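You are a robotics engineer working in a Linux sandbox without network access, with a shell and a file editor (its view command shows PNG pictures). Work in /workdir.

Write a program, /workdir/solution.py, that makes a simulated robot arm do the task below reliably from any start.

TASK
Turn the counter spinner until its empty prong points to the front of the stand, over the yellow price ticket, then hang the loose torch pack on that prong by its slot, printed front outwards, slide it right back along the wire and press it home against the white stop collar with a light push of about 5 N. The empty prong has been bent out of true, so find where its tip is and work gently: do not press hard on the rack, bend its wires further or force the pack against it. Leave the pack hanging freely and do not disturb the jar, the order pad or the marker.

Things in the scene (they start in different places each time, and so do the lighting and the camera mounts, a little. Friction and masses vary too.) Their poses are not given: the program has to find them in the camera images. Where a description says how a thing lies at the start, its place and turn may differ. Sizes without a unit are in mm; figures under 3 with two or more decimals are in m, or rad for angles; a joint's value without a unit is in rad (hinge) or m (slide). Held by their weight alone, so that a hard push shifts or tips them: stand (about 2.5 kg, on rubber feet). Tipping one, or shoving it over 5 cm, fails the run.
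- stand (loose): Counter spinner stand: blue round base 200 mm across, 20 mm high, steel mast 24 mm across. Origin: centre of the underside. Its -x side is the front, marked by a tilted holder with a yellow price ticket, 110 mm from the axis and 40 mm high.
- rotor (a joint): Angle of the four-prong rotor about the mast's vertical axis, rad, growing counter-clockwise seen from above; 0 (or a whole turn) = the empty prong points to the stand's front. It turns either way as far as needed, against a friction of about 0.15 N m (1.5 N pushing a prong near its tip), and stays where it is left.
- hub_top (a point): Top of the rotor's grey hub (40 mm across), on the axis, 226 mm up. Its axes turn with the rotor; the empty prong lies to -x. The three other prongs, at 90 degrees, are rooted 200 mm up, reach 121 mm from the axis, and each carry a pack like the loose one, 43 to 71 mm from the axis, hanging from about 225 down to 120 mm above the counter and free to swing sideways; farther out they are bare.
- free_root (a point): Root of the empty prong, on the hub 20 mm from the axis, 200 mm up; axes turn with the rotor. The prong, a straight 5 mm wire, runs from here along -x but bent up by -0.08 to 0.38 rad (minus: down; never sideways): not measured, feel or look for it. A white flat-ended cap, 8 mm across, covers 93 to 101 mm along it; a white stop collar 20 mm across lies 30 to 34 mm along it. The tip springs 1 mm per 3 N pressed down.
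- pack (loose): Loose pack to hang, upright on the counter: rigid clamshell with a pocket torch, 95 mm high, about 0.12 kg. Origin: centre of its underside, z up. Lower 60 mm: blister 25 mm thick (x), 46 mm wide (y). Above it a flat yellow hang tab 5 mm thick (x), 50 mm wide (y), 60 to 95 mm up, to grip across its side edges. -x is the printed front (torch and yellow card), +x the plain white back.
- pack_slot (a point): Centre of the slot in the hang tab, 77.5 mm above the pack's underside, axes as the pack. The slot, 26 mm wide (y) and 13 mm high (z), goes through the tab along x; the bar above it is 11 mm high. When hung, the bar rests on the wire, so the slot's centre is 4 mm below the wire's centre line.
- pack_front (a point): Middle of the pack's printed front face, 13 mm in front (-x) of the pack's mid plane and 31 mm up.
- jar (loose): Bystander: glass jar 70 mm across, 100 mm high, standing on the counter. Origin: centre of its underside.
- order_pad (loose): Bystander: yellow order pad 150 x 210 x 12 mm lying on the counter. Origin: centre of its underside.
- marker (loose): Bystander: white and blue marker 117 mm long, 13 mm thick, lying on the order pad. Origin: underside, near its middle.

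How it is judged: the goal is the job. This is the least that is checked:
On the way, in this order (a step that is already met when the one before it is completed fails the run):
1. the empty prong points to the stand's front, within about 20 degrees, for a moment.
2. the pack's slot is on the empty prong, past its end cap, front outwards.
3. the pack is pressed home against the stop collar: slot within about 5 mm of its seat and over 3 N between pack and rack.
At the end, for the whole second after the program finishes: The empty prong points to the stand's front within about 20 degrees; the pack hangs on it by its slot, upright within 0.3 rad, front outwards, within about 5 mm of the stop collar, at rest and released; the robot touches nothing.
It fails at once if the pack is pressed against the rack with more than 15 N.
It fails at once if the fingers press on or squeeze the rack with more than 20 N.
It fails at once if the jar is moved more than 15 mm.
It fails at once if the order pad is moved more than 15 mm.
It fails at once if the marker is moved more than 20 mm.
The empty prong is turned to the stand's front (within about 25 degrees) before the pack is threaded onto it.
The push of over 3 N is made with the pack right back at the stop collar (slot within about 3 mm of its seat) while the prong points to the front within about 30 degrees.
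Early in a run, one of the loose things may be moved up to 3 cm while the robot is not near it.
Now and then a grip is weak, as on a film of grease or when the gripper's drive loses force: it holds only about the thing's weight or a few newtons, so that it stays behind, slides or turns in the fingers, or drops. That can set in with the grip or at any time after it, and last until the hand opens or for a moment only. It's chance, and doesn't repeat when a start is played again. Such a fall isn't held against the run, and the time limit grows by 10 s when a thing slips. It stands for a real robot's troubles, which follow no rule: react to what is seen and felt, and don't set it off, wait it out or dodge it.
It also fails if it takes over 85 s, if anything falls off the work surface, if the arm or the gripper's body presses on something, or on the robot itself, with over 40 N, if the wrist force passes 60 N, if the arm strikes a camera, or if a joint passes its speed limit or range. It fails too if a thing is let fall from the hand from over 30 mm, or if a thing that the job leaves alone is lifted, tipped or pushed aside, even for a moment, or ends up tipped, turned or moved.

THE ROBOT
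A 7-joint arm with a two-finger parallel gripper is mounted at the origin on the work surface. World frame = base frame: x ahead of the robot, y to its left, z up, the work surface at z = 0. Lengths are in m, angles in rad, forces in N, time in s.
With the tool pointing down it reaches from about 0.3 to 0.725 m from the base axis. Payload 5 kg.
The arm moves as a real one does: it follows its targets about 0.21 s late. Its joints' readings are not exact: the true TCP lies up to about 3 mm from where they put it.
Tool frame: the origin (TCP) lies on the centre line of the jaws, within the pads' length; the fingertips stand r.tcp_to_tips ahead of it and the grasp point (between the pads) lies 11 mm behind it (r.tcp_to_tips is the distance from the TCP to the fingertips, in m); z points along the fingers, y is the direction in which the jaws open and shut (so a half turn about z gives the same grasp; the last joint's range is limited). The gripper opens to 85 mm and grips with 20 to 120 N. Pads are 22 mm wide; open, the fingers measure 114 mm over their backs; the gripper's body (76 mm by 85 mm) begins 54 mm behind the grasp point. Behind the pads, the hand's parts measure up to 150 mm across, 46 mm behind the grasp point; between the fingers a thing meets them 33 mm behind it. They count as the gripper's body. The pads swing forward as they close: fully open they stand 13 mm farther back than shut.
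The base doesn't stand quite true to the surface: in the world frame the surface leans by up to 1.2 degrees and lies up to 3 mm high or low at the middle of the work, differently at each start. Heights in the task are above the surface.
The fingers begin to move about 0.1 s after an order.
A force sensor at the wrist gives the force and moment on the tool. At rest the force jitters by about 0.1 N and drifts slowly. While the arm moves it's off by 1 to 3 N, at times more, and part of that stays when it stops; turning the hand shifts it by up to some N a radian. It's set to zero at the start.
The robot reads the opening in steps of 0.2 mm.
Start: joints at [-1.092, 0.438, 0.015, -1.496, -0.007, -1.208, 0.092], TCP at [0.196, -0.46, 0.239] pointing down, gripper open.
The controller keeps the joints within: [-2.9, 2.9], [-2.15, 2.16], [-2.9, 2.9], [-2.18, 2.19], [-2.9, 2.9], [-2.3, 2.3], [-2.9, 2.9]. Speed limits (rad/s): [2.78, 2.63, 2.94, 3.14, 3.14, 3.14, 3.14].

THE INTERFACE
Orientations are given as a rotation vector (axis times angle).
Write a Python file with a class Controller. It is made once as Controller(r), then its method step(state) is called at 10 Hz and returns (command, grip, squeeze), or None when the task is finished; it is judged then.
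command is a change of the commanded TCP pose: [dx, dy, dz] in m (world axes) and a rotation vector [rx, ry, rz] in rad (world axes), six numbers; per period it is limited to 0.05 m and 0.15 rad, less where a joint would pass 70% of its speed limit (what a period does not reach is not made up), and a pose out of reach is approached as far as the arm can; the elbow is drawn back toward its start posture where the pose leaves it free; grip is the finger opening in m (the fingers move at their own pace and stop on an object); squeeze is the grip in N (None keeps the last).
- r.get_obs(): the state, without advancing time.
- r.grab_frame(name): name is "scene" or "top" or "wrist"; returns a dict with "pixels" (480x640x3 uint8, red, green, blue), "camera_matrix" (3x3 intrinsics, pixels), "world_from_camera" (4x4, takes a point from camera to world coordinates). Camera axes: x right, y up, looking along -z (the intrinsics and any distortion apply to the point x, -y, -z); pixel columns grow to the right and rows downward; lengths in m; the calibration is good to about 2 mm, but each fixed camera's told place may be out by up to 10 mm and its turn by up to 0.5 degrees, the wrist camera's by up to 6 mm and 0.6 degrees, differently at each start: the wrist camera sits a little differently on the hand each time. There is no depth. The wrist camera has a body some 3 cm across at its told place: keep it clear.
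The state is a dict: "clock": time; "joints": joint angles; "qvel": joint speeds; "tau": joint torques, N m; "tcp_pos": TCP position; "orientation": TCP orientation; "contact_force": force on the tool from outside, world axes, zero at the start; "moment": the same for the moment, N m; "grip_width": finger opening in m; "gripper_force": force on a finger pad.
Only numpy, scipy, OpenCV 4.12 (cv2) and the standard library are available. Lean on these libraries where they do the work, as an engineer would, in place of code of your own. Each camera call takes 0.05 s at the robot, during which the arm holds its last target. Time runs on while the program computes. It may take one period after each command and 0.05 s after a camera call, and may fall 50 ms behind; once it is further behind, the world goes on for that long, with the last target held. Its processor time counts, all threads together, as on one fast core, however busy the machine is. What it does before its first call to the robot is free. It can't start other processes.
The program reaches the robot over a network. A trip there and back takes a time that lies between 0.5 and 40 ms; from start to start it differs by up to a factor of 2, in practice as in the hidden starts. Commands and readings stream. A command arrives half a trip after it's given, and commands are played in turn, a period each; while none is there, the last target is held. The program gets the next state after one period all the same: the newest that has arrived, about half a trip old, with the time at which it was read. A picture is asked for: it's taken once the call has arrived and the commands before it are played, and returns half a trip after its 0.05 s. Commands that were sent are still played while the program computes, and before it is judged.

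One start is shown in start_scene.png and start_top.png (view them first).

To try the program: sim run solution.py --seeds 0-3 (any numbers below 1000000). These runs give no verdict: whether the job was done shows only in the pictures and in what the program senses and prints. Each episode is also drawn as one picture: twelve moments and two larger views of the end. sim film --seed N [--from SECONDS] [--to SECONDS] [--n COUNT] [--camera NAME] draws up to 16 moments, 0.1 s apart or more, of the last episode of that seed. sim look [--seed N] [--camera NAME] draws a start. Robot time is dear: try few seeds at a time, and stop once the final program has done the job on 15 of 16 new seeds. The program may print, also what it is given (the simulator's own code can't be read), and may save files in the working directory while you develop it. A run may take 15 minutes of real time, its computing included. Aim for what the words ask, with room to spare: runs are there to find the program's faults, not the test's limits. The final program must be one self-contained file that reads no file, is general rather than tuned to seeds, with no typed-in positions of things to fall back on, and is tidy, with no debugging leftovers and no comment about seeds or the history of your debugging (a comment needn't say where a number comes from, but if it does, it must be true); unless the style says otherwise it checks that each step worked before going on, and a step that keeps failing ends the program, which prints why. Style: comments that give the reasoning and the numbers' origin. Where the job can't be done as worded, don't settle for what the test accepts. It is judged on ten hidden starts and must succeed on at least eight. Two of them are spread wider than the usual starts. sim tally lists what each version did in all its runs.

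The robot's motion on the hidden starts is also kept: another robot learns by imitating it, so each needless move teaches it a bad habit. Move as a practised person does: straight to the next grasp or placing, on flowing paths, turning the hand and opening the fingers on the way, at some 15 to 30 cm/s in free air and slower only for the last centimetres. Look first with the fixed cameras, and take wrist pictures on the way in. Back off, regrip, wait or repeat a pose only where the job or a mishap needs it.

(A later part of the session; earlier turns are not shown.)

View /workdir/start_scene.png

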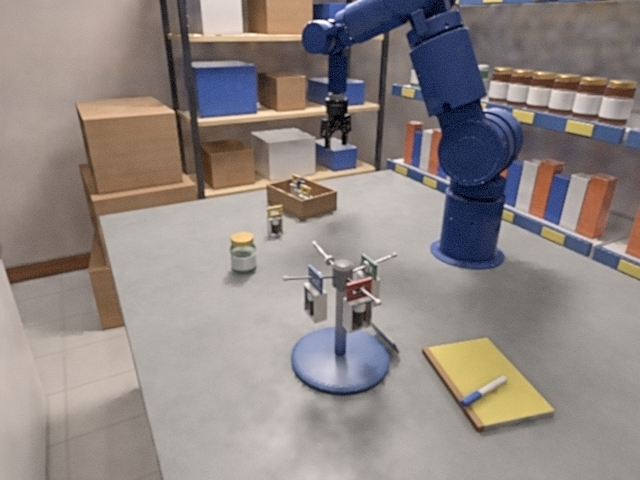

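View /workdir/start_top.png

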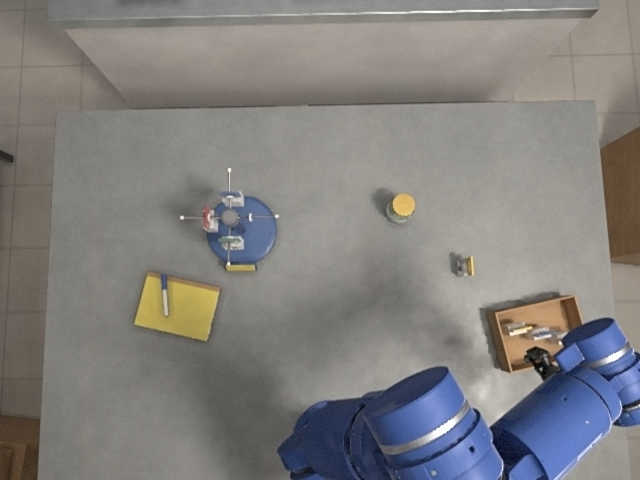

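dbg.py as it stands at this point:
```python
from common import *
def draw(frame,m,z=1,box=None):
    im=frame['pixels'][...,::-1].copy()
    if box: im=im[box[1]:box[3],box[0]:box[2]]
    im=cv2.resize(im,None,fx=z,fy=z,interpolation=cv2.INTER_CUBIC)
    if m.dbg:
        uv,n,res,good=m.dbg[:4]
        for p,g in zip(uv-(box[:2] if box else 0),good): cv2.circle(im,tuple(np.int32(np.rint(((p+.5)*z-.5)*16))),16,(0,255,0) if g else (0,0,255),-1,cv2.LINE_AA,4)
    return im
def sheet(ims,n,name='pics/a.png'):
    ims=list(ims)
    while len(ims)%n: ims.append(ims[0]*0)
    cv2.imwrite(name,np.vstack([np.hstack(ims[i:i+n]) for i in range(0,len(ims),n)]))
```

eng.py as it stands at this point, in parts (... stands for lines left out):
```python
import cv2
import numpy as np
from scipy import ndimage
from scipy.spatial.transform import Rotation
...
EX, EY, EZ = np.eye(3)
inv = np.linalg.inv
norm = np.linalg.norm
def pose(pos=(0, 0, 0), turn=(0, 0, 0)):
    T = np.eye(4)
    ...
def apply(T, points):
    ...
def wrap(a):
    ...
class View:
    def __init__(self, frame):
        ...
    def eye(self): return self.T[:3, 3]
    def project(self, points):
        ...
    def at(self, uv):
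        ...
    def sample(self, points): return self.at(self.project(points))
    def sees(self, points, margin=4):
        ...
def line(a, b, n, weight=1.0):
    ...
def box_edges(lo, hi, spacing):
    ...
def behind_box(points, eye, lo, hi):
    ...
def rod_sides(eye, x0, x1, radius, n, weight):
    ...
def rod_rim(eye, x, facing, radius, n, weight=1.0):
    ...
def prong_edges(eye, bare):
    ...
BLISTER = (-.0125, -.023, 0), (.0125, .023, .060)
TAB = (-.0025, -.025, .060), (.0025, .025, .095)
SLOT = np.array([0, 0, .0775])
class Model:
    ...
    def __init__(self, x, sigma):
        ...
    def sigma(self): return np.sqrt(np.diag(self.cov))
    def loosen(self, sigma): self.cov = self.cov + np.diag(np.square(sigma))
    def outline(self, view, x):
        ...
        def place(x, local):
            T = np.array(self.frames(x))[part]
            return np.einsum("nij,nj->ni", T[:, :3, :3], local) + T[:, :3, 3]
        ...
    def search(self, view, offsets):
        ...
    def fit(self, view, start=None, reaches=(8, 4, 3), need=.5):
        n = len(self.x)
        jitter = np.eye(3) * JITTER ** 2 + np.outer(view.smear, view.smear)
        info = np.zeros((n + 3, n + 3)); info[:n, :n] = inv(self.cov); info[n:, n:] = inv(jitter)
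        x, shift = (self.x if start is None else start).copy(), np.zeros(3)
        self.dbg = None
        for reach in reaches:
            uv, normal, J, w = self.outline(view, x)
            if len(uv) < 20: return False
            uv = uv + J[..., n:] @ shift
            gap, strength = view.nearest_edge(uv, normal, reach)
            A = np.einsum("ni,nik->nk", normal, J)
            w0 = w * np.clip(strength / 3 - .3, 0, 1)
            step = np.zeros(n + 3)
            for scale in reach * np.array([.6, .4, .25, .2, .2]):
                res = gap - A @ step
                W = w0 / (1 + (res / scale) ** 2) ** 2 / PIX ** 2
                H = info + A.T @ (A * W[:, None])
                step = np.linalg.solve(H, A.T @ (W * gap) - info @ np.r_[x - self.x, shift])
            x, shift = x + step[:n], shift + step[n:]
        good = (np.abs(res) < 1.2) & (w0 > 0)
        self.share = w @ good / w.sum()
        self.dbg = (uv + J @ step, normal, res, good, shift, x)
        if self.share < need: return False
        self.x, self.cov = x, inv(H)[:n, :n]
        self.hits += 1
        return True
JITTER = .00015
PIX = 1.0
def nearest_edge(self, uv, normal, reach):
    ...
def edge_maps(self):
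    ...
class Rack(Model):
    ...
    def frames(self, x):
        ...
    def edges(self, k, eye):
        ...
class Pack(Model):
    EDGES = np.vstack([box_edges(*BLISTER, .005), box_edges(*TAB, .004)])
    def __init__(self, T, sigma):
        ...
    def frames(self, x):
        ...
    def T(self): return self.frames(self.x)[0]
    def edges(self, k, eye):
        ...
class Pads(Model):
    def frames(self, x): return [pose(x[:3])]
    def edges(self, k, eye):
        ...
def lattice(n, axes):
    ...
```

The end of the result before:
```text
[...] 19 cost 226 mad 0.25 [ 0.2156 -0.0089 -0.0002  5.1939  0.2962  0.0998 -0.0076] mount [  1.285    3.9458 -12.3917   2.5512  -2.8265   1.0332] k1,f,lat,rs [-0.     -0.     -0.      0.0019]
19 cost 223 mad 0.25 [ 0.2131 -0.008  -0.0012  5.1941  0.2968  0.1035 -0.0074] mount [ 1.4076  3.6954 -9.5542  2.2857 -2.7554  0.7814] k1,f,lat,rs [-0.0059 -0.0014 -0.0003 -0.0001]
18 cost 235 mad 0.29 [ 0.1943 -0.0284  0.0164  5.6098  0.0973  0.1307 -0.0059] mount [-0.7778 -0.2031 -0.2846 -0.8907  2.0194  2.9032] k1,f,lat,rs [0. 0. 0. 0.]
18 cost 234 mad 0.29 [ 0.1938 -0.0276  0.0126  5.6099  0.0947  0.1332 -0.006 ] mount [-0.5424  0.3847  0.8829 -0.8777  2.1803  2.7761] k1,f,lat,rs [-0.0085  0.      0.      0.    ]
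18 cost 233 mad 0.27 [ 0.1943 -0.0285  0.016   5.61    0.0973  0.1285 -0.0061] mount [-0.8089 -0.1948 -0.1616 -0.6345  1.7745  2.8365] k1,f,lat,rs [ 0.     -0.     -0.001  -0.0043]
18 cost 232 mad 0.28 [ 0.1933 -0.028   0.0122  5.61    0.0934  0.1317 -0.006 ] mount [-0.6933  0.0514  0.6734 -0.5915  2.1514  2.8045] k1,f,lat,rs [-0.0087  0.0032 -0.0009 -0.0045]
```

```bash
cd /workdir; export OPENBLAS_NUM_THREADS=1; cat > t5.py <<'E'
from dbg import *
from eng import *
from scipy.optimize import least_squares
C=[];X=[]
for d in D:
    v=View(d['wrist']);o=d['obs'];v.T=inv(pose(o['tcp_pos'],o['orientation']))@v.T
    m=Pads([0,0,0],[.004]*3);m.half=o['grip_width']/2
    m.fit(v,m.search(v,lattice(3,{0:(.008,.001),1:(.008,.001),2:(.008,.002)})))
    r=m.edges(0,0);uv,n,J,w=m.outline(v,m.x);g,s=v.nearest_edge(uv,n,6)
    C.append((v,r,uv+g[:,None]*n,n));X.append(m.x)
kind=np.tile(np.repeat([0,1,2,3],[12,12,8,6]),2)
def res(z,free):
    far,th,tilt,near,cant=z[:5]*free;out=[]
    for (v,r,uv,n),p in zip(C,z[5:].reshape(-1,6)):
        P=r[:,:3].copy();sg=np.sign(P[:,1]);P[kind==1,0]+=far;P[kind==3,1]+=th*sg[kind==3];P[:,1]+=sg*tilt*(P[:,2]+.005)+sg*cant*P[:,0];P[kind>=2,0]+=near
        out+=[((v.project(apply(pose(p[:3],p[3:]),P))-uv)*n).sum(1),p[3:]/.005*.3]
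    return np.concatenate(out)
for free in([0,0,0,0,0],[1,1,0,0,0],[0,1,1,0,0],[1,1,1,0,0]):
    r=least_squares(res,np.r_[np.zeros(5),np.c_[X,np.zeros((12,3))].ravel()],args=(np.array(free),),loss='soft_l1',f_scale=.5,x_scale='jac',max_nfev=40)
    p=r.x[5:].reshape(-1,6)*1e3;print(r.cost,r.x[:5]*1e3,p.mean(0),p.std(0))
print(p)
E
python3 t5.py
```

```text
291.84945622614373 [  40523.3294  -58424.4105  116014.1532  183008.2174 -103688.628 ] [  -3.8359   -0.6275   -1.9422   -1.8457 -127.0434   -3.2037] [ 2.5842  2.1554  2.5176  4.0778 10.0131  5.0099]
46.30951637248025 [    2.2375     0.2595 32637.6271 37942.5163 -5758.9093] [-3.0016 -0.623  -1.3329 -0.7876 -1.821  -1.5786] [2.5362 2.1577 2.5206 5.2617 5.3554 4.6267]
144.68848890441117 [130848.2368     -0.1107    -68.289   78284.6482  28479.528 ] [-2.6236 -0.4838 -1.675  15.8294 11.9231  6.7606] [2.5324 2.1814 2.5548 7.222  5.7494 5.6774]
45.90733692074367 [     2.1495      0.2423     -3.9026 -15293.3411  52998.4395] [-2.9687 -0.6151 -1.3399  0.0056  0.8341 -1.19  ] [2.5359 2.1589 2.5223 5.2895 5.2321 4.6477]
[[-4.1676 -4.5692 -2.1231 -3.0542 -4.5633 -5.2501]
 [-6.3024  0.3473 -0.7774 -0.0718 -4.426   5.632 ]
 [-1.3181 -0.2876 -3.8202  7.7268 -2.8464  0.1857]
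 [-4.973   1.3476 -3.11   11.9715 -5.492  -2.181 ]
 [ 2.4257  0.9454  1.5101  0.8975 12.2885  5.6922]
 [-0.6435 -0.4804  3.5538 -0.8361  1.3521 -6.8015]
 [-1.8248 -2.1572 -2.7037 -0.466   1.8632 -5.7735]
 [-1.8762  1.2932 -5.4412 -2.1649 -0.8054 -6.5773]
 [-3.2245 -2.5486 -2.5905 -4.4112  4.7063  6.0882]
 [-1.7134  1.879  -2.6658 -2.292   8.8636 -1.3659]
 [-5.3657 -4.3264  1.6303  2.1338 -0.2882 -4.2262]
 [-6.6404  1.1757  0.4584 -9.3659 -0.6428  0.2972]]
```

```bash
cd /workdir; cat > solution.py <<'E'
"""Turn the spinner's empty prong to the front, hang the torch pack on it and press it home.

The top camera gives rough places (it may be 2 cm out). From then on, wire-frame models of the
rack and the pack are fitted to the edges in wrist pictures taken while the arm moves, and the
route bends to follow them. The slot (13 mm high) clears the cap (8 mm) by only 2.5 mm, less than
the arm's and the camera mount's errors, so the held pack and the prong are measured with the same
camera from nearly the same place: those errors then cancel.

Units are m, rad, N and s. Sizes are the task's unless a comment says otherwise.
A "hand" is six numbers: TCP position, then yaw, pitch and roll away from pointing straight down.
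"""
import copy
from collections import deque

import cv2
import numpy as np
from numpy.linalg import inv, norm
from scipy import ndimage
from scipy.spatial.transform import Rotation

cv2.setNumThreads(1)  # processor time is summed over threads, so more of them gain nothing
cv2.cvtColor(np.zeros((1, 1, 3), np.float32), cv2.COLOR_RGB2Lab)  # build its tables off the clock
EX, EY, EZ = np.eye(3)

# The rack. Places on a prong are distances along it from its root.
ROOT_HEIGHT, HUB_RADIUS, WIRE_RADIUS = 0.200, 0.020, 0.0025
CAP_FROM, CAP_TO, CAP_RADIUS = 0.093, 0.101, 0.004
COLLAR_FROM, COLLAR_TO, COLLAR_RADIUS = 0.030, 0.034, 0.010
MID_BEND = 0.15  # middle of the empty prong's range; pictures show the others slope about as much

# The pack in its own axes; boxes are (lowest corner, highest corner).
BLISTER = (-0.0125, -0.023, 0.0), (0.0125, 0.023, 0.060)
TAB = (-0.0025, -0.025, 0.060), (0.0025, 0.025, 0.095)
SLOT = np.array([0, 0, 0.0775])
HALF_TAB, HALF_SLOT = 0.0025, 0.0065
MOUTH = CAP_TO + HALF_TAB  # where the slot's centre is when the tab meets the cap ...
SEAT = COLLAR_TO + HALF_TAB  # ... and when it lies against the collar

# The hand.
PERIOD = 0.1
LAG = PERIOD + 0.21  # a command takes a period to play, and the arm follows 0.21 s late
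FAST, TURN_RATE = 0.30, 1.4  # free air; a command may turn the hand by 1.5 rad/s at most
OPEN, SHUT_ON_TAB = 0.064, 0.040  # 7 mm clear of the tab each side; 10 mm short, so a loss shows
SQUEEZE = 50.0
PUSH = 5.0


class Failure(Exception):
    """A step has failed for good."""


class Slipped(Exception):
    """The pack has moved in the fingers or left them."""


# ---------------------------------------------------------------------------------- geometry

def pose(pos=(0, 0, 0), turn=(0, 0, 0)):
    T = np.eye(4)
    T[:3, :3] = cv2.Rodrigues(np.array(turn, float))[0]
    T[:3, 3] = pos
    return T


def apply(T, points):
    return points @ T[:3, :3].T + T[:3, 3]


def wrap(angle):
    return (angle + np.pi) % (2 * np.pi) - np.pi


def heading(v):
    return np.arctan2(v[1], v[0])


def towards(angle):
    return np.array([np.cos(angle), np.sin(angle), 0.0])


FLIP = pose(turn=np.pi * EX)


def hand_pose(hand):
    return pose(hand[:3], Rotation.from_euler("ZYX", hand[3:]).as_rotvec()) @ FLIP


def hand_of(T, near=None):
    """The last joint is at mid range when the hand's x points away from the base, so the yaw is
    counted from there (or from `near`): blending two hands then never crosses the joint's stop."""
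    angles = Rotation.from_matrix((T @ FLIP)[:3, :3]).as_euler("ZYX")
    near = heading(T[:3, 3]) if near is None else near
    angles[0] = near + wrap(angles[0] - near)
    return np.r_[T[:3, 3], angles]


def corners(lo, hi):
    return np.stack(np.meshgrid(*zip(lo, hi)), -1).reshape(-1, 3)


def lattice(size, axes):
    """Every offset of a parameter vector on a grid; axes maps index -> (half range, step)."""
    grids = np.meshgrid(*[np.arange(-r, r + s / 2, s) for r, s in axes.values()])
    offsets = np.zeros((grids[0].size, size))
    offsets[:, list(axes)] = np.stack([g.ravel() for g in grids], 1)
    return offsets


# ---------------------------------------------------------------------------------- pictures

class View:
    """A picture in Lab colours with its camera (x right, y down, looking along z)."""

    def __init__(self, frame):
        self.K = np.array(frame["camera_matrix"])
        self.T = np.array(frame["world_from_camera"]) @ FLIP
        smooth = cv2.GaussianBlur(frame["pixels"].astype(np.float32) / 255, (0, 0), 0.8)
        self.lab = cv2.cvtColor(smooth, cv2.COLOR_RGB2Lab)
        self.blocked = np.zeros(self.lab.shape[:2], np.uint8)
        self.smear = np.zeros(3)  # how far the camera may have been from its place, by its motion
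        self._edge_maps = []

    @property
    def eye(self):
        return self.T[:3, 3]

    def placed(self, T):
        """The same picture with the camera at T, to measure in other axes."""
        other = copy.copy(self)
        other.T, other.blocked = T, np.zeros_like(self.blocked)
        return other

    def project(self, points):
        c = np.einsum("...i,ij->...j", points - self.eye, self.T[:3, :3])
        return c[..., :2] / np.maximum(c[..., 2:], 1e-3) * self.K[0, 0] + self.K[:2, 2]

    def at(self, uv):
        flat = uv.astype(np.float32).reshape(len(uv), -1, 2)
        lab = cv2.remap(self.lab, flat, None, cv2.INTER_LINEAR, borderMode=cv2.BORDER_REPLICATE)
        return lab.reshape(*uv.shape[:-1], 3)

    def sample(self, points):
        return self.at(self.project(points))

    def block(self, points):
        """Mark the outline of something that stands in front of the scene."""
        hull = cv2.convexHull(self.project(points).astype(np.int32))
        cv2.fillConvexPoly(self.blocked, hull, 1)
        cv2.polylines(self.blocked, [hull], True, 1, 8)

    def sees(self, points, margin=4):
        uv, last = self.project(points), np.array(self.blocked.shape[::-1]) - 1
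        col, row = np.moveaxis(np.clip(uv, 0, last).astype(int), -1, 0)
        return np.all((uv > margin) & (uv < last - margin), -1) & (self.blocked[row, col] == 0)

    def nearest_edge(self, uv, normal, reach):
        """Distance (px) along each normal to the likeliest colour edge, and that edge's strength."""
        s = np.arange(-reach - 1, reach + 1.1, 0.5)
        along = np.array([-1.5, 0, 1.5])[:, None] * (normal[:, ::-1] * [1, -1])[:, None, None]
        profile = self.at(uv[:, None, None] + s[:, None, None] * normal[:, None, None] + along).mean(2)
        slope = norm(profile[:, 2:] - profile[:, :-2], axis=2)
        left, mid, right, s = slope[:, :-2], slope[:, 1:-1], slope[:, 2:], s[2:-2]
        score = np.sqrt(mid) * ((mid >= left) & (mid > right)) * np.exp(-(s / reach) ** 2)
        k = np.arange(len(uv)), score.argmax(1)
        bow = np.minimum(left[k] - 2 * mid[k] + right[k], -1e-6)  # parabola through the peak
        return s[k[1]] + np.clip((left[k] - right[k]) / bow, -1, 1) / 4, mid[k] * (score[k] > 0)

    def edge_maps(self):
        """Half-size maps of edges in eight directions, levelled so that faint ones count too."""
        if not self._edge_maps:
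            half = cv2.resize(self.lab, None, fx=0.5, fy=0.5, interpolation=cv2.INTER_AREA)
            gx, gy = (cv2.Sobel(half, -1, k, 1 - k, scale=1 / 8) for k in (1, 0))
            xx, xy, yy = (cv2.transform(m, np.ones((1, 3))) for m in (gx * gx, gx * gy, gy * gy))
            maps = []
            for a in np.arange(8) * np.pi / 8:
                c, s = float(np.cos(a)), float(np.sin(a))
                share = (c * c * xx + 2 * c * s * xy + s * s * yy) / (xx + yy + 4)
                maps.append(cv2.GaussianBlur(share * share, (0, 0), 1.0))
            maps = np.array(maps)
            maps[:, [0, -1]] = maps[:, :, [0, -1]] = 0
            self._edge_maps.append(maps)
        return self._edge_maps[0]


# ------------------------------------------------------------- rough places, from the top camera

def plane(z, cell):
    """Points that cover the arm's reach ahead of the base, at height z."""
    x, y = np.meshgrid(np.arange(0.1, 0.9, cell), np.arange(-0.65, 0.65, cell), indexing="ij")
    return np.dstack([x, y, np.full_like(x, z)])


def spokes(centre, radii, offsets, z):
    """A patch (radii by sideways offsets) about the centre for every whole degree."""
    a, r, s = np.meshgrid(np.radians(np.arange(360)), radii, offsets, indexing="ij")
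    return np.stack([centre[0] + r * np.cos(a) - s * np.sin(a),
                     centre[1] + r * np.sin(a) + s * np.cos(a), np.full_like(a, z)], -1)


def ring_mean(image, inner, outer, cell):
    n = int(outer / cell) + 1
    d = np.hypot(*np.mgrid[-n:n + 1, -n:n + 1]) * cell
    ring = ((d >= inner) & (d <= outer)).astype(np.float32)
    return cv2.filter2D(image.astype(np.float32), -1, ring / ring.sum())


def find_stand(top):
    """The stand's axis (x, y) and the headings of its front and of the empty prong."""
    cell = 0.003
    grid = plane(0.020, cell)
    b = top.sample(grid)[..., 2]
    blue = b < np.median(b) - 12
    # The base is blue out to 100 mm and no farther, which the blue arm is not.
    disc = ring_mean(blue, 0.08, 0.10, cell) - ring_mean(blue, 0.10, 0.12, cell)
    if disc.max() < 0.4:
        raise Failure("the stand's base is not in the top picture")
    axis = grid.reshape(-1, 3)[disc.argmax(), :2]

    # The ticket is a yellow strip: ignoring its yellowest parts keeps the pad's corner out.
    strip = top.sample(spokes(axis, np.linspace(0.104, 0.116, 4), np.linspace(-0.04, 0.04, 17), 0.04))
    front = np.sort(strip[..., 2].mean(1))[:, :13].mean(1).argmax()

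    # The bare wires are four thin lines, lighter or darker than what is behind them.
    wire = top.sample(spokes(axis, np.linspace(0.08, 0.118, 14), [-0.007, 0, 0.007], 0.21))[..., 0]
    ridge = np.abs(wire[..., 1] - wire[..., ::2].mean(-1)).mean(1).reshape(4, 90).sum(0)
    prongs = ndimage.gaussian_filter1d(ridge, 1.5, mode="wrap").argmax() + 90 * np.arange(4)
    # The hung packs' tabs, going counter-clockwise from the empty prong, are green, red and blue;
    # blue is lost against the base, so the other two tell (Lab's a is red minus green).
    tabs = top.sample(spokes(axis, np.linspace(0.052, 0.064, 5), np.linspace(-0.02, 0.02, 9), 0.215))
    red = tabs[prongs, ..., 1].mean((1, 2))
    empty = prongs[(np.roll(red, -2) - np.roll(red, -1)).argmax()]
    return axis, np.radians(front), np.radians(empty)


def find_pack(top, stand):
    """The upright pack's pose, leaving open which face is the front."""
    cell = 0.002
    grid = plane(0.085, cell)
    ab = top.sample(grid)[..., 1:]
    ab = ab - np.median(ab[::4, ::4], (0, 1))
    yellow, coloured = cv2.GaussianBlur(ab[..., 1], (0, 0), 2), norm(ab, axis=2) > 8
    # The tab is the only small yellow thing with bare grey counter all round: the pad and the
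    # jar's lid are larger, the spare packs stand in a brown box, the ticket is on the stand.
    alone = (ring_mean(coloured, 0.032, 0.05, cell) < 0.2) & (ring_mean(coloured, 0, 0.03, cell) < 0.5)
    score = yellow * (alone & (norm(grid[..., :2] - stand, axis=2) > 0.15))
    if score.max() < 4:
        raise Failure("the loose pack is not in the top picture")
    near = norm(grid - grid.reshape(-1, 3)[score.argmax()], axis=2) < 0.04
    weight, xy = np.maximum(ab[near, 1] - score.max() / 2, 0), grid[near, :2]
    thin_way = np.linalg.eigh(np.cov(xy.T, aweights=weight))[1][:, 0]
    return pose([*np.average(xy, 0, weight), 0], heading(thin_way) * EZ)


# ---------------------------------------------------------------- wire frames for the wrist camera
# An edge point is a row: position, direction of the edge, weight.

def line(a, b, count, weight=1.0):
    a, b = np.array(a, float), np.array(b, float)
    share = (np.arange(count)[:, None] + 1) / (count + 1)
    return np.hstack([a + share * (b - a), np.tile([*(b - a) / norm(b - a), weight], (count, 1))])


def box_edges(box, spacing):
    c = corners(*box)
    return np.vstack([line(a, b, int(np.ceil(norm(b - a) / spacing)))
                      for i, a in enumerate(c) for b in c[:i] if np.count_nonzero(a - b) == 1])


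def behind_box(points, eye, box):
    ray = eye - points + 1e-12
    t0, t1 = (np.add(box[0], 1e-4) - points) / ray, (np.add(box[1], -1e-4) - points) / ray
    enter, leave = np.minimum(t0, t1).max(1), np.maximum(t0, t1).min(1)
    return (enter < leave) & (leave > 0)


def rod_sides(eye, start, end, radius, count, weight=1.0):
    """The two outlines of a cylinder along x."""
    mid, half = heading(eye[1:]), np.arccos(min(radius / norm(eye[1:]), 1))
    sides = [radius * towards(a)[:2] for a in (mid - half, mid + half)]
    return np.vstack([line([start, *yz], [end, *yz], count, weight) for yz in sides])


def rod_rim(eye, x, facing, radius, count, weight=1.0):
    """The part of a cylinder's end that stands against the background."""
    a = (np.arange(count) + 0.5) * 2 * np.pi / count
    cos, sin, zero = np.cos(a), np.sin(a), np.zeros(count)
    rows = np.stack([zero + x, radius * cos, radius * sin, zero, -sin, cos, zero + weight], 1)
    return rows[(cos * eye[1] + sin * eye[2] > radius) != ((eye[0] - x) * facing > 0)]


class Model:
    """Rigid parts placed by parameters x, which an iterated Kalman filter fits to each picture.

    Subclasses give frames(x), edges(part, eye), DRIFT (the doubt added to x from one picture to
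    the next), LOST (the doubt after a search) and searches (grids of offsets to try in turn).
    """
    JITTER = 0.00015  # the camera's place wavers about this much from picture to picture
    ENOUGH = 25  # edge points that must be in view

    def __init__(self, x):
        self.x, self.cov = np.array(x, float), np.diag(np.square(self.LOST))
        self.sightings = 0

    def loosen(self, sigma):
        self.cov = self.cov + np.diag(np.square(sigma))

    def outline(self, view, x):
        """Visible edge points: pixels, normals, weights, and the pixels' derivatives by x and by
        the camera's position."""
        parts = [self.edges(k, apply(inv(T), view.eye)) for k, T in enumerate(self.frames(x))]
        part, rows = np.repeat(np.arange(len(parts)), [len(p) for p in parts]), np.vstack(parts)

        def place(values, local):
            T = np.array(self.frames(values))[part]
            return np.einsum("nij,nj->ni", T[:, :3, :3], local) + T[:, :3, 3]

        h = 1e-5
        points = place(x, rows[:, :3])
        uv = view.project(points)
        along = view.project(place(x, rows[:, :3] + h * rows[:, 3:6])) - uv
        normal = along[:, ::-1] * [1, -1] / (norm(along, axis=1, keepdims=True) + 1e-12)
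        moved = [place(x + h * e, rows[:, :3]) for e in np.eye(len(x))] + [points - h * e for e in np.eye(3)]
        J = (view.project(np.array(moved)) - uv).transpose(1, 2, 0) / h
        seen = view.sees(points)
        return uv[seen], normal[seen], rows[seen, 6], J[seen]

    def search(self, view, x, offsets):
        """x plus the offset that lays most of the outline on like-directed edges."""
        outline = self.outline(view, x)
        uv, normal, weight, J = (a[::1 + len(a) // 120] for a in outline)
        maps, used = view.edge_maps(), np.flatnonzero(offsets.any(0))
        if len(uv) == 0 or not J[..., used].any():
            return x
        shift = np.einsum("mk,kni->mni", offsets[:, used], J.transpose(2, 0, 1)[used].copy())
        col, row = np.moveaxis(np.rint((uv + shift) / 2).astype(np.int32), -1, 0)
        way = np.rint(heading(normal.T) / np.pi * len(maps)).astype(int) % len(maps)
        hits = maps[way, row.clip(0, maps.shape[1] - 1), col.clip(0, maps.shape[2] - 1)]
        return x + offsets[(hits * weight).sum(1).argmax()]

    def fit(self, view, x, cov, reaches, need):
        """Refine from x; keep the result if the share `need` of the outline lies on edges."""
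        n = len(x)
        info = np.zeros((n + 3, n + 3))
        info[:n, :n] = inv(cov)
        info[n:, n:] = inv(np.eye(3) * self.JITTER ** 2 + np.outer(view.smear, view.smear))
        shift = np.zeros(3)
        for reach in reaches:
            uv, normal, weight, J = self.outline(view, x)
            if len(uv) < self.ENOUGH:
                return False
            gap, strength = view.nearest_edge(uv + J[..., n:] @ shift, normal, reach)
            trust = weight * np.clip(strength / 3 - 0.3, 0, 1)  # slopes under 1 per px are noise
            A, step = np.einsum("ni,nik->nk", normal, J), np.zeros(n + 3)
            for scale in reach * np.array([0.6, 0.4, 0.25, 0.2, 0.2]):  # ever harder on outliers
                miss = gap - A @ step
                w = trust / (1 + (miss / scale) ** 2) ** 2
                H = info + A.T @ (A * w[:, None])
                step = np.linalg.solve(H, A.T @ (w * gap) - info @ np.r_[x - self.x, shift])
            x, shift = x + step[:n], shift + step[n:]
        if np.average((np.abs(miss) < 1.2) & (trust > 0), weights=weight) < need:
            return False
        self.x, self.cov = x, inv(H)[:n, :n]
        self.sightings += 1
        return True

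    def track(self, view):
        """Follow the thing into this picture; if it is not where it was, search for it."""
        self.loosen(self.DRIFT)
        if self.sightings and self.fit(view, self.x, self.cov, (6, 3, 3), 0.65):
            return True
        x = self.x
        for offsets in self.searches:
            x = self.search(view, x, offsets)
        return self.fit(view, x, self.cov + np.diag(np.square(self.LOST)), (10, 5, 3, 3), 0.65)


class Pads(Model):
    """The open pads in tool axes. x is where they seem to be: the camera mount's error, reversed."""
    DRIFT, LOST = [0.0] * 3, [0.004] * 3
    searches = [lattice(3, {0: (0.010, 0.001), 1: (0.008, 0.001), 2: (0.008, 0.002)})]

    def __init__(self, width, tips):
        super().__init__(np.zeros(3))
        rows, z = [], tips - 0.013  # fully open, the pads stand 13 mm back
        for side in (-1, 1):
            # In wrist pictures a pad's outline is 20 mm wide and 7.7 mm thick.
            inner, outer = side * width / 2, side * (width / 2 + 0.0077)
            rows += [line([-0.008, inner, z], [0.008, inner, z], 12),
                     line([-0.010, inner, z - 0.003], [-0.010, inner, z - 0.022], 12),
                     line([0.010, inner, z], [0.010, outer, z], 8),
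                     line([0.010, outer, z], [0.010, outer, z - 0.009], 6)]
        self.rows = np.vstack(rows)

    def frames(self, x):
        return [pose(x)]

    def edges(self, part, eye):
        return self.rows


class Rack(Model):
    """x: the hub's centre at root height, the empty prong's heading, the four prongs' slopes."""
    DRIFT = [0.0002] * 3 + [0.002] + [0.001] * 4
    LOST = [0.02, 0.02, 0.005, 0.06, 0.15, 0.05, 0.05, 0.05]
    ENOUGH = 30
    # 45 mm covers the top camera's error and a nudge to the stand. The bend is searched twice
    # as its range is too wide for one linear step.
    searches = [lattice(8, {0: (0.045, 0.0025), 1: (0.045, 0.0025), 3: (0.05, 0.05)}),
                lattice(8, {0: (0.003, 0.001), 1: (0.003, 0.001), 2: (0.009, 0.003), 3: (0.04, 0.02)}),
                lattice(8, {4: (0.26, 0.01)}), lattice(8, {4: (0.06, 0.01)})]

    def frames(self, x):
        prongs = [pose(x[:3], (x[3] + k * np.pi / 2) * EZ) @ pose(HUB_RADIUS * EX, -x[4 + k] * EY)
                  for k in range(4)]
        return prongs + [pose(x[:3], -np.pi / 2 * EY)]

    def edges(self, part, eye):
        if part == 4:  # pictures put the hub's outline, under its chamfer, 18 mm above the roots
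            return rod_rim(eye, 0.018, 1, HUB_RADIUS, 32)
        # The shiny wire's highlights blur its outline, so it counts less than the matt white parts.
        rows = [rod_sides(eye, 0.058 if part else 0.038, 0.090, WIRE_RADIUS, 8, 0.4),
                rod_sides(eye, CAP_FROM, CAP_TO, CAP_RADIUS, 4),
                rod_rim(eye, CAP_TO, 1, CAP_RADIUS, 16), rod_rim(eye, CAP_FROM, -1, CAP_RADIUS, 8, 0.5)]
        if part == 0:  # the other collars are half hidden by their packs
            rows += [rod_sides(eye, COLLAR_FROM, COLLAR_TO, COLLAR_RADIUS, 3),
                     rod_rim(eye, COLLAR_TO, 1, COLLAR_RADIUS, 28),
                     rod_rim(eye, COLLAR_FROM, -1, COLLAR_RADIUS, 28)]
        return np.vstack(rows)

    @property
    def prong(self):
        """The empty prong's axes: from its root, x outwards along the wire, z up."""
        return self.frames(self.x)[0]

    def along(self, places, prongs=range(4)):
        frames = self.frames(self.x)
        return np.vstack([apply(frames[k], np.outer(places, EX)) for k in prongs])

    def doubt(self, place):
        """Standard error of the empty prong's height at a place along it."""
        row = np.zeros(8)
        row[[2, 4]] = 1, place
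        return np.sqrt(row @ self.cov @ row)


class Pack(Model):
    """x: shift and turn of the pack about its slot, away from the pose it was expected in."""
    DRIFT, LOST = [0.0005] * 3 + [0.005] * 3, [0.02, 0.02, 0.006, 0.02, 0.02, 0.2]
    ENOUGH = 80
    searches = [lattice(6, {0: (0.045, 0.0025), 1: (0.045, 0.0025), 5: (0.24, 0.12)}),
                lattice(6, {0: (0.003, 0.001), 1: (0.003, 0.001), 2: (0.006, 0.003), 5: (0.1, 0.05)})]
    EDGES = np.vstack([box_edges(BLISTER, 0.005), box_edges(TAB, 0.004)])

    def __init__(self, expected):
        super().__init__(np.zeros(6))
        self.expected = expected

    def frames(self, x):
        return [self.expected @ pose(SLOT + x[:3], x[3:]) @ pose(-SLOT)]

    def edges(self, part, eye):
        points = self.EDGES[:, :3]
        seen = self.EDGES[~behind_box(points, eye, BLISTER) & ~behind_box(points, eye, TAB)]
        face = HALF_TAB * np.sign(eye[0])
        slot = SLOT + np.array([[face, y * 0.013, z * HALF_SLOT] for y, z in ((-1, -1), (1, -1), (1, 1), (-1, 1))])
        return np.vstack([seen] + [line(slot[i - 1], slot[i], 8 if i % 2 else 4) for i in range(4)])

    @property
    def T(self):
        return self.frames(self.x)[0]

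    def back_evidence(self, view):
        """Above zero if this picture says that the model's +x face is the plain back."""
        eye = apply(inv(self.T), view.eye) - [0, 0, 0.03]
        face = np.sign(eye[0]) * BLISTER[1][0]
        squareness = abs(eye[0] - face) / norm(eye)
        y, z = np.meshgrid(np.linspace(-0.0215, 0.0215, 29), np.linspace(0.012, 0.048, 10))
        points = apply(self.T, np.dstack([np.full_like(y, face), y, z]))
        if squareness < 0.1 or abs(eye[0]) < abs(face) or not view.sees(points).all():
            return 0.0
        # The front shows a dark torch between two light rims; a shadow's edge darkens one side only.
        light = view.sample(points)[..., 0]
        rims = min(light[:, :6].max(1).mean(), light[:, -6:].max(1).mean())
        torch = 1 - np.percentile(light[:, 6:-6], 20) / rims
        return np.sign(face) * squareness * np.clip((0.17 - torch) / 0.1, -1, 1)


class HeldPack(Pack):
    """The pack in tool axes. Between the pads it can only slide in its x-z plane and turn about y."""
    DRIFT = [0.0004, 0.0002, 0.0004, 0.003, 0.005, 0.003]
    LOST = [0.006, 0.003, 0.01, 0.03, 0.2, 0.05]
    searches = [lattice(6, {0: (0.01, 0.001), 2: (0.021, 0.0015), 4: (0.3, 0.06)}),
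                lattice(6, {0: (0.002, 0.0005), 1: (0.003, 0.0005), 2: (0.003, 0.001), 4: (0.06, 0.03)})]


# ---------------------------------------------------------------------------------- the job

class Controller:
    """The job is one generator, which yields a command every period."""

    def __init__(self, r):
        self.r, self.state = r, r.get_obs()
        self.grip = self.state["grip_width"]
        self.sent = self.ref = self.hand()
        self.recent = deque([self.ref] * 4, maxlen=4)  # averaged, to round corners and ramp speed
        self.history = deque([(self.state["clock"], self.ref)], maxlen=12)
        self.trim, self.velocity, self.bias = np.zeros(6), np.zeros(3), np.zeros(3)
        self.forces = deque(maxlen=4)
        self.since_picture = 0
        self.rack = self.pack = self.held = None
        self.back = 0.0  # evidence that the pack model's +x face is its back
        self.job = self.run()

    def step(self, state):
        elapsed = max(state["clock"] - self.state["clock"], PERIOD)
        self.velocity = np.subtract(state["tcp_pos"], self.state["tcp_pos"]) / elapsed
        self.state = state
        self.forces.append(state["contact_force"])
        self.since_picture += 1
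        try:
            return next(self.job), self.grip, SQUEEZE
        except StopIteration:
            print("The pack hangs against the collar.")
        except Failure as why:
            print("Giving up:", why)
        return None

    def run(self):
        self.survey()
        yield from self.turn_rotor()
        yield from self.pick()
        yield from self.carry()
        yield from self.thread()
        yield from self.press()
        yield from self.let_go()

    # ------------------------------------------------------------------------------ moving

    def tcp(self):
        return pose(self.state["tcp_pos"], self.state["orientation"])

    def hand(self, near=None):
        return hand_of(self.tcp(), near)

    def force(self):
        return self.state["contact_force"] - self.bias

    def command(self, ref, smooth=True, trimming=True):
        """The command that takes the hand towards ref."""
        self.ref = ref
        self.recent.extend([ref] * (1 if smooth else len(self.recent)))
        goal = np.mean(self.recent, 0)

        # Joint friction leaves the hand 1 to 3 mm off its target, and a command that meets a joint's
        # speed limit is cut short. So the gap to where the hand should be by now is integrated,
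        # the less the faster it moves, because the lag is only roughly known.
        times, goals = map(np.array, zip(*self.history))
        due = np.array([np.interp(self.state["clock"] - LAG, times, g) for g in goals.T])
        rate = (goal - goals[max(len(goals) - 5, 0)]) / (5 * PERIOD)
        pace = norm(rate[:3]) / 0.08 + norm(rate[3:]) / 0.5
        if trimming:
            self.trim = self.trim + 0.2 / (1 + pace ** 2) * (due - self.hand(due[3]))
        self.history.append((self.r.get_obs()["clock"], goal))

        change = goal + self.trim - self.sent
        change /= max(1, norm(change[:3]) / 0.049, norm(change[3:]) / 0.147)
        turn = hand_pose(self.sent + change)[:3, :3] @ hand_pose(self.sent)[:3, :3].T
        self.sent = self.sent + change
        return np.r_[change[:3], Rotation.from_matrix(turn).as_rotvec()]

    def follow(self, route, look=None):
        """Pass through route(), a list of (hand, speed) that is asked for anew each period, so
        that it follows what look() finds. A bare position takes whatever angles lie on the way."""
        leg = 0
        while leg < len(route()):
            if look:
                look()
            points, ref, time = route(), self.ref, PERIOD
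            while leg < len(points) and time > 0:
                target, speed = points[leg]
                if len(target) == 3:
                    last = next(k for k in range(leg, len(points)) if len(points[k][0]) == 6)
                    path = [ref[:3]] + [p[:3] for p, _ in points[leg:last + 1]]
                    lengths = norm(np.diff(path, axis=0), axis=1) + 1e-9
                    target = np.r_[target, ref[3:] + (points[last][0] - ref)[3:] * lengths[0] / lengths.sum()]
                needs = max(norm((target - ref)[:3]) / speed, norm((target - ref)[3:]) / TURN_RATE, 1e-6)
                ref = ref + (target - ref) * min(time / needs, 1)
                leg, time = leg + (needs <= time), time - needs
            yield self.command(ref)

    def arrive(self, within):
        """Wait for the lagging hand to reach the end of the route."""
        for _ in range(30):
            gap = self.hand(self.ref[3]) - self.ref
            if norm(gap[:3]) < within and norm(gap[3:]) < 0.03:
                return
            yield self.command(self.ref)
        raise Failure("the hand does not get to %s" % self.ref.round(3))

    def hold(self, periods, look=None):
        for _ in range(periods):
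            if look:
                look()
            yield self.command(self.ref, trimming=False)

    # ------------------------------------------------------------------------------ looking

    def survey(self):
        wrist = View(self.r.grab_frame("wrist"))
        self.told_mount = inv(self.tcp()) @ wrist.T
        pads = Pads(self.state["grip_width"], self.r.tcp_to_tips)
        if not pads.track(wrist.placed(self.told_mount)):
            print("The pads are not clear in the wrist picture: using the camera's told place.")
        self.mount = pose(-pads.x) @ self.told_mount
        self.lens = wrist  # kept to tell, without taking a picture, what one would show

        top = View(self.r.grab_frame("top"))
        axis, self.front, empty = find_stand(top)
        self.rack = Rack([*axis, ROOT_HEIGHT, empty] + [MID_BEND] * 4)
        self.pack = Pack(find_pack(top, axis))

    def in_view(self, points):
        return self.lens.placed(self.tcp() @ self.mount).sees(points, 10)

    def picture(self):
        """A wrist picture in world axes, with the fingers and the held pack masked."""
        view = View(self.r.grab_frame("wrist"))
        tcp = view.T @ inv(self.told_mount)
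        view.T, view.smear = tcp @ self.mount, 0.005 * self.velocity
        half = self.state["grip_width"] / 2
        for side in (-1, 1):
            view.block(apply(tcp, corners((-0.011, side * half, -0.035), (0.011, side * (half + 0.015), 0.008))))
            view.block(apply(tcp, corners((-0.020, side * 0.012, -0.060), (0.020, side * 0.065, -0.035))))
        if self.held:
            view.block(apply(tcp @ self.held.T, np.vstack([corners(*BLISTER), corners(*TAB)])))
        self.since_picture = 0
        return view

    def look(self, rack=False, pack=False, every=2):
        """A picture holds the arm for 0.05 s, so take one only if it would show what is wanted."""
        if self.since_picture < every:
            return
        rack = rack and self.in_view(self.rack.along([0.0, 0.05, 0.095])).sum() >= 5
        pack = pack and self.in_view(apply(self.pack.T, corners(*TAB))).all()
        if rack or pack:
            view = self.picture()
            if rack:
                self.rack.track(view)
            if pack and self.pack.track(view):
                self.back += self.pack.back_evidence(view)

    def insist(self, found, look, what):
        """Stay and look if the pictures on the way did not find something."""
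        for _ in range(12):
            if found():
                return
            yield from self.hold(1, look)
        raise Failure("the wrist camera cannot find " + what)

    # ------------------------------------------------------------------------------ the rotor

    def turn_rotor(self):
        for _ in range(3):
            yield from self.sweep()
            if abs(wrap(self.rack.x[3] - self.front)) < np.radians(10):  # half of what is allowed
                return
        raise Failure("the empty prong does not come to the front")

    def sweep(self):
        """Push a prong round with the shut fingertips. Gripping the hub would take 20 N, too much.

        The prong pushed is the one a quarter turn ahead of the empty one: it stays on the robot's
        side of the stand all the way, and it is not bent.
        """
        rack, radius = self.rack, 0.100  # between the hung packs (71 mm) and the caps (113 mm)
        yaw = heading(rack.x)
        turn = wrap(self.front - rack.x[3])
        way = np.sign(turn) or 1.0

        def finger(angle, height, r=radius):
            pos = rack.x[:3] + r * towards(angle) + height * EZ
            # Pointing straight down the arm reaches 0.725 m; leaning the hand out adds to that.
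            return np.r_[pos, yaw, -np.clip((norm(pos[:2]) - 0.66) * 3, 0, 0.35), 0]

        def pushed():
            return self.front + way * np.pi / 2 - turn - wrap(self.front - rack.x[3] - turn)

        # Come in high and near the hub, where the camera sees the rack, and drop in 0.45 rad
        # (45 mm) behind the prong.
        seen, rough = rack.sightings, rack.x[3]
        self.grip = 0.0
        yield from self.follow(lambda: [(finger(pushed() - way * 0.6, 0.13, 0.06), FAST),
                                        (finger(pushed() - way * 0.55, 0.09, 0.085), 0.2)],
                               lambda: self.look(rack=True, pack=abs(self.back) < 0.3))
        yield from self.insist(lambda: rack.sightings > seen, lambda: self.look(rack=True), "the rack")
        if not seen:  # whatever turned the rotor since the top picture turned the stand with it
            self.front += wrap(rack.x[3] - rough)
        yield from self.follow(lambda: [(finger(pushed() - way * 0.5, 0.05), 0.2),
                                        (finger(pushed() - way * 0.4, 0.0), 0.15)],
                               lambda: self.look(rack=True))

        # The fingers' centre stays some 15 mm (0.15 rad) behind the wire that they push.
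        end = self.front + way * (np.pi / 2 - 0.15)
        start = pushed() - way * 0.4
        arc = [(finger(a, 0.0), 0.15) for a in np.linspace(start, end, 2 + int(abs(end - start) / 0.1))]
        yield from self.follow(lambda: arc, self.feel_for_jam)
        yield from self.hold(2)

        rack.x[3] = self.front
        rack.loosen([0.001] * 3 + [0.08] + [0.03] * 4)
        seen = rack.sightings
        yield from self.follow(lambda: [(finger(end - way * 0.05, 0.05), 0.2),
                                        (finger(end - way * 0.05, 0.11, 0.09), 0.25)])
        yield from self.insist(lambda: rack.sightings > seen, lambda: self.look(rack=True), "the turned rack")

    def feel_for_jam(self):
        if norm(self.force()) > 10:  # turning takes 1.5 N, and the reading may be 3 N off
            raise Failure("the rotor does not turn freely")

    # ------------------------------------------------------------------------------ the pack

    def upright(self):
        """The loose pack's pose; until its back is known, whichever way round is nearer."""
        T = self.pack.T
        swap = self.back < 0 if abs(self.back) > 0.1 else T[:3, 0] @ towards(self.ref[3]) < 0
        return T @ pose(turn=np.pi * swap * EZ)

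    @staticmethod
    def grasp(lean):
        """The TCP in the pack's axes: pads on the tab's edges, level with the slot so that pushing
        there cannot turn the pack, and the camera behind it, where it will see the prong. The grasp
        point is 11 mm behind the TCP."""
        return pose(SLOT, -lean * EY) @ FLIP @ pose(0.011 * EZ)

    def lean_for(self, pack):
        """At the grasp the camera is level with the prongs: lean the hand until it is clear."""
        wires = self.rack.along(np.linspace(0, CAP_TO, 11))[:, :2]
        for lean in np.arange(0, 0.5, 0.05):
            camera = (pack @ self.grasp(lean) @ self.mount)[:2, 3]
            if norm(wires - camera, axis=1).min() > 0.045:  # its body's 15 mm, a cap's 4, and margin
                break
        return lean

    def pick(self):
        pack, self.grip = self.pack, OPEN
        seen = pack.sightings

        def above(height):
            T = self.upright()
            return hand_of(pose(height * EZ) @ T @ self.grasp(self.lean_for(T)))

        def route():
            # Stay above the rack until well clear of it, and leave the hand unturned until it is
            # known which way to turn it.
            hover = above(0.11)
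            if abs(self.back) <= 0.1:
                hover[3] = self.ref[3]
            over = self.rack.x[:3] + 0.08 * EZ
            out = towards(heading(hover[:3] - over)) * min(0.21, norm((hover[:3] - over)[:2]))
            return [(over + out, FAST), (hover, FAST)]

        def look():
            self.look(pack=True)

        yield from self.follow(route, look)
        yield from self.insist(lambda: pack.sightings > seen, look, "the pack")
        yield from self.follow(lambda: [(above(0.11), FAST)], look)
        yield from self.insist(lambda: abs(self.back) > 0.1, look, "which face of the pack is its front")
        yield from self.follow(lambda: [(above(0.10), FAST), (above(0.035), 0.2), (above(0), 0.08)], look)
        yield from self.arrive(0.003)
        yield from self.close(self.upright())

    def close(self, pack):
        self.grip = SHUT_ON_TAB
        for _ in range(10):
            yield from self.hold(1)
            if self.state["gripper_force"] > 10:
                break
        self.held = HeldPack(inv(self.tcp()) @ pack)
        self.held.track(self.picture().placed(self.mount))

    def watch(self, every=2):
        """Measure the pack in the hand, and the prong if that is in view."""
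        if self.state["grip_width"] < SHUT_ON_TAB + 0.005:
            raise Slipped
        prong = self.in_view(self.rack.along([0.035, 0.07, 0.095], [0])).any()
        if self.since_picture >= (every if prong else 4):
            view = self.picture()
            self.held.track(view.placed(self.mount))
            if prong:
                self.rack.track(view)

    # ------------------------------------------------------------------------------ hanging

    def on_prong(self, along, side=0.0, up=0.0, tilt=0.0):
        """The hand that puts the slot there in the prong's axes, the pack square to the wire (or
        tilted back from that) with its front outwards."""
        slot = self.rack.prong @ pose([along, side, up], tilt * EY) @ pose(turn=np.pi * EZ)
        return hand_of(slot @ pose(-SLOT) @ inv(self.held.T))

    def slot(self):
        """Where the slot is in the prong's axes."""
        return apply(inv(self.rack.prong) @ self.tcp() @ self.held.T, SLOT)

    def carry(self):
        """Come in from the side, 55 mm out from the cap: there the camera sees the cap clear of
        the pack, and from angles different enough to fix its height."""
        rack, start = self.rack, self.ref
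        rack.loosen([0.002] * 3 + [0.02] + [0.02] * 4)  # the arm's own errors differ from pose to pose
        side = np.sign(self.slot()[1])
        # Straight up until the camera is above the rack, then until the pack is above the jar.
        lift = [(start + np.r_[0.06 * EZ, 0, 0, 0], 0.2), (start[:3] + 0.13 * EZ, FAST)]
        yield from self.follow(lambda: lift + [
            (self.on_prong(MOUTH + 0.055, side * 0.10, 0.015), FAST),
            (self.on_prong(MOUTH + 0.052, side * 0.025, 0.003), 0.14),
            (self.on_prong(MOUTH + 0.040), 0.08),
            (self.on_prong(MOUTH + 0.012), 0.06)], self.watch)

    def thread(self):
        yield from self.follow(lambda: [(self.on_prong(MOUTH + 0.003), 0.03)], self.watch)
        yield from self.hold(0)
        for _ in range(20):
            yield self.command(self.on_prong(MOUTH + 0.003))
            if norm(self.slot()[1:] * [0.4, 1]) < 0.0008 and self.slot()[0] < MOUTH + 0.005:
                break
        self.bias = np.mean(self.forces, 0)
        along = MOUTH + 0.003
        while self.slot()[0] > MOUTH - 0.001:
            if self.push() > 2.5:
                raise Failure("hit")
            along = max(along - 0.0008, MOUTH - 0.0018)
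            yield self.command(self.on_prong(along), smooth=False)
        yield from self.follow(lambda: [(self.on_prong(CAP_FROM - 0.005), 0.04),
                                        (self.on_prong(SEAT + 0.008, up=-0.002), 0.06),
                                        (self.on_prong(SEAT + 0.003, up=-0.003), 0.03)], lambda: self.watch(3))
        yield from self.arrive(0.002)

    def push(self):
        """The rack's force on the pack, outwards along the wire."""
        return self.force() @ self.rack.prong[:3, 0]

    def press(self):
        self.bias = np.mean(self.forces, 0)
        along, good = SEAT + 0.003, 0
        for _ in range(60):
            along -= np.clip((PUSH - self.push()) * 0.00006, -0.0004, 0.0004)
            yield self.command(self.on_prong(along, up=-0.003), smooth=False, trimming=False)
            good += self.push() > PUSH - 0.7
            if good >= 4:
                return
        raise Failure("no press")

    def let_go(self):
        bend = self.rack.x[4]
        rest = np.clip(bend, -0.05, 0.05)
        tilt = 0.8 * (bend - rest)
        along = SEAT + 0.0002 + 0.006 * abs(np.sin(tilt))
        up = -HALF_SLOT / np.cos(tilt) + WIRE_RADIUS + 0.0025 * abs(np.tan(tilt)) + 0.0005
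        yield from self.follow(lambda: [(self.on_prong(along, 0, up, tilt), 0.01)])
        yield from self.hold(5)
        hung = self.tcp() @ self.held.T
        self.grip, self.held = OPEN, None
        yield from self.hold(4)
        self.pack = Pack(hung)
        self.pack.sightings = 1
        out = self.ref + np.r_[0.06 * EZ, 0, 0, 0]
        yield from self.follow(lambda: [(out, 0.15)], lambda: self.look(pack=True))
        yield from self.hold(6, lambda: self.look(pack=True))
E
cat > hook.py <<'E'

# ---- development logging
import pickle as _pk, time as _tm, os as _os, traceback as _tb
_REC=dict(steps=[],frames=[],fits=[]);_cur=[None]
_fit0=Model.fit
def _fit(self,view,x,cov,reaches,need):
    ok=_fit0(self,view,x,cov,reaches,need)
    _REC['fits'].append(dict(f=len(_REC['frames'])-1,cls=type(self).__name__,ok=ok,wide=reaches[0]>6,x=self.x.copy(),x0=x.copy(),cov=self.cov.copy(),T=view.T.copy(),exp=getattr(self,'expected',None)))
    return ok
Model.fit=_fit
class _R:
    def __init__(s,r): s.r=r; s.tcp_to_tips=r.tcp_to_tips
    def get_obs(s): return s.r.get_obs()
    def grab_frame(s,n):
        f=s.r.grab_frame(n); _REC['frames'].append((n,f,len(_REC['steps']))); return f
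_C=Controller
class Controller(_C):
    def __init__(s,r): super().__init__(_R(r)); s._ph=None
    def step(s,st):
        t=_tm.process_time()
        try: o=super().step(st)
        except Exception: print(_tb.format_exc()[-900:]); o=None
        g=s.job;ph=[]
        while g is not None and hasattr(g,'gi_code'): ph.append(g.gi_code.co_name); g=g.gi_yieldfrom
        ph=[p for p in ph if p!='run']
        d=dict(st=st,ph='/'.join(ph),ref=s.ref.copy(),trim=s.trim.copy(),cpu=_tm.process_time()-t,back=s.back,bias=np.array(s.bias),grip=s.grip)
        if s.rack is not None: d['rack']=s.rack.x.copy();d['front']=s.front
        if s.held: d['slot']=s.slot();d['push']=s.push();d['held']=s.held.T;d['doubt']=s.rack.doubt(.1)
        _REC['steps'].append(d)
        top=[p for p in ph if p not in('follow','hold','arrive')]
        if top!=s._ph: s._ph=top; s._line=getattr(s,'_line','')+' %s@%.1f'%(top[-1] if top else 'end',st['clock'])
        if o is None:
            name='%03d_%03d'%tuple(np.abs(np.rint(_REC['steps'][0].get('rack',np.zeros(2))[:2]*1e3)))
            x=s.rack.x;p=apply(inv(s.rack.prong)@s.pack.T,SLOT)
            print(name,s._line);print('bend %.3f rotor err %.1f back %.2f end slot'%(x[4],np.degrees(wrap(x[3]-s.front)),s.back),((p-[SEAT,0,0])*1e3).round(1),'tilt %.2f'%np.arccos(s.pack.T[2,2]),'maxpush %.1f'%max([0]+[d.get('push',0) for d in _REC['steps'] if 'press' in d['ph']]))
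            _pk.dump(_REC,open('/workdir/data/r_%s.pkl'%name,'wb'))
        return o
E
cat > go.sh <<'E'
#!/bin/bash
cd /workdir; cat solution.py hook.py $2 > dev.py; sim run dev.py --seeds $1
E
chmod +x go.sh
cat > t6.py <<'E'
from dbg import *
from solution import *
import time
class R:
    tcp_to_tips=.008
    def __init__(s,d): s.d=d
    def get_obs(s): return s.d['obs']
    def grab_frame(s,n): return s.d[n]
for d in D:
    c=Controller(R(d));t=time.process_time();c.survey();print((c.mount-c.told_mount)[:3,3]*1e3,c.rack.x[:4],np.degrees(c.rack.x[3]),c.pack.T[:2,3],time.process_time()-t)
E
python3 t6.py && ./go.sh 2,7
```

```text
[2.8769 4.5224 2.1885] [0.67   0.181  0.2    2.4958] 143.0 [ 0.4917 -0.296 ] 2.9241937549999997
[ 5.0804 -0.2802  0.6886] [0.475  0.016  0.2    0.2967] 17.0 [ 0.4602 -0.2492] 1.4631468150000009
[-0.012   0.2015  4.3523] [0.61   0.043  0.2    4.4157] 253.0 [ 0.6143 -0.1808] 1.2053563879999993
[ 3.4612 -1.5192  3.5045] [0.616  0.13   0.2    1.2566] 72.0 [ 0.6058 -0.1112] 1.1575637080000005
[-3.1752 -0.8614 -1.37  ] [0.463  0.196  0.2    4.0492] 232.00000000000003 [ 0.4027 -0.1987] 0.718676391999999
[-0.618   0.4123 -3.5222] [0.514  0.121  0.2    0.2967] 17.0 [ 0.4842 -0.167 ] 0.9531339509999999
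[0.5983 2.0699 2.6966] [0.58   0.154  0.2    5.2011] 298.0 [ 0.6125 -0.1593] 1.7820951540000003
[ 0.613  -1.3384  5.4933] [0.559  0.109  0.2    2.2515] 129.0 [ 0.5185 -0.1285] 0.9477232129999997
[2.1703 2.6664 2.9002] [0.556  0.187  0.2    1.9024] 109.0 [ 0.5909 -0.2934] 0.8449402950000007
[ 0.7534 -1.8573  2.7381] [0.586  0.157  0.2    1.1694] 67.0 [ 0.5363 -0.3012] 0.9255928860000004
[ 4.0731  4.2538 -1.5548] [ 0.625  -0.002   0.2     6.1959] 355.0 [ 0.5819 -0.221 ] 0.8075611919999997
[ 5.4813 -1.2065 -0.4476] [0.457  0.1    0.2    4.3459] 248.99999999999997 [ 0.3785 -0.2148] 0.8849529849999982
seed 2: stopped at 11.83 s: the force at the wrist passed 60 N (11.83 s, 1.38 s of it while the program computed)
  peaks (forces smoothed over 0.04 s; joint_speed as a share of its limit): {'wrist_N': 63.61, 'joint_speed': 0.33}
seed 7: ran (26.1 s, 0.68 s of it while the program computed)
  peaks (forces smoothed over 0.04 s; joint_speed as a share of its limit): {'wrist_N': 18.22, 'joint_speed': 0.65}
  printed:
    Giving up: the hand does not get to [ 0.632  0.157  0.206 -0.013  0.338 -0.005]
    580_154  sweep@0.0 insist@6.4 pick@6.7 close@10.1 carry@10.4 thread@14.2 end@24.8
    bend 0.336 rotor err 7.1 back -1.83 end slot [ -47.   304.1 -135.2] tilt 0.02 maxpush 0.0
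seed 2 drawn, picture: /workdir/pics/film_17_2.png
seed 7 drawn, picture: /workdir/pics/film_17_7.png
2 run
```

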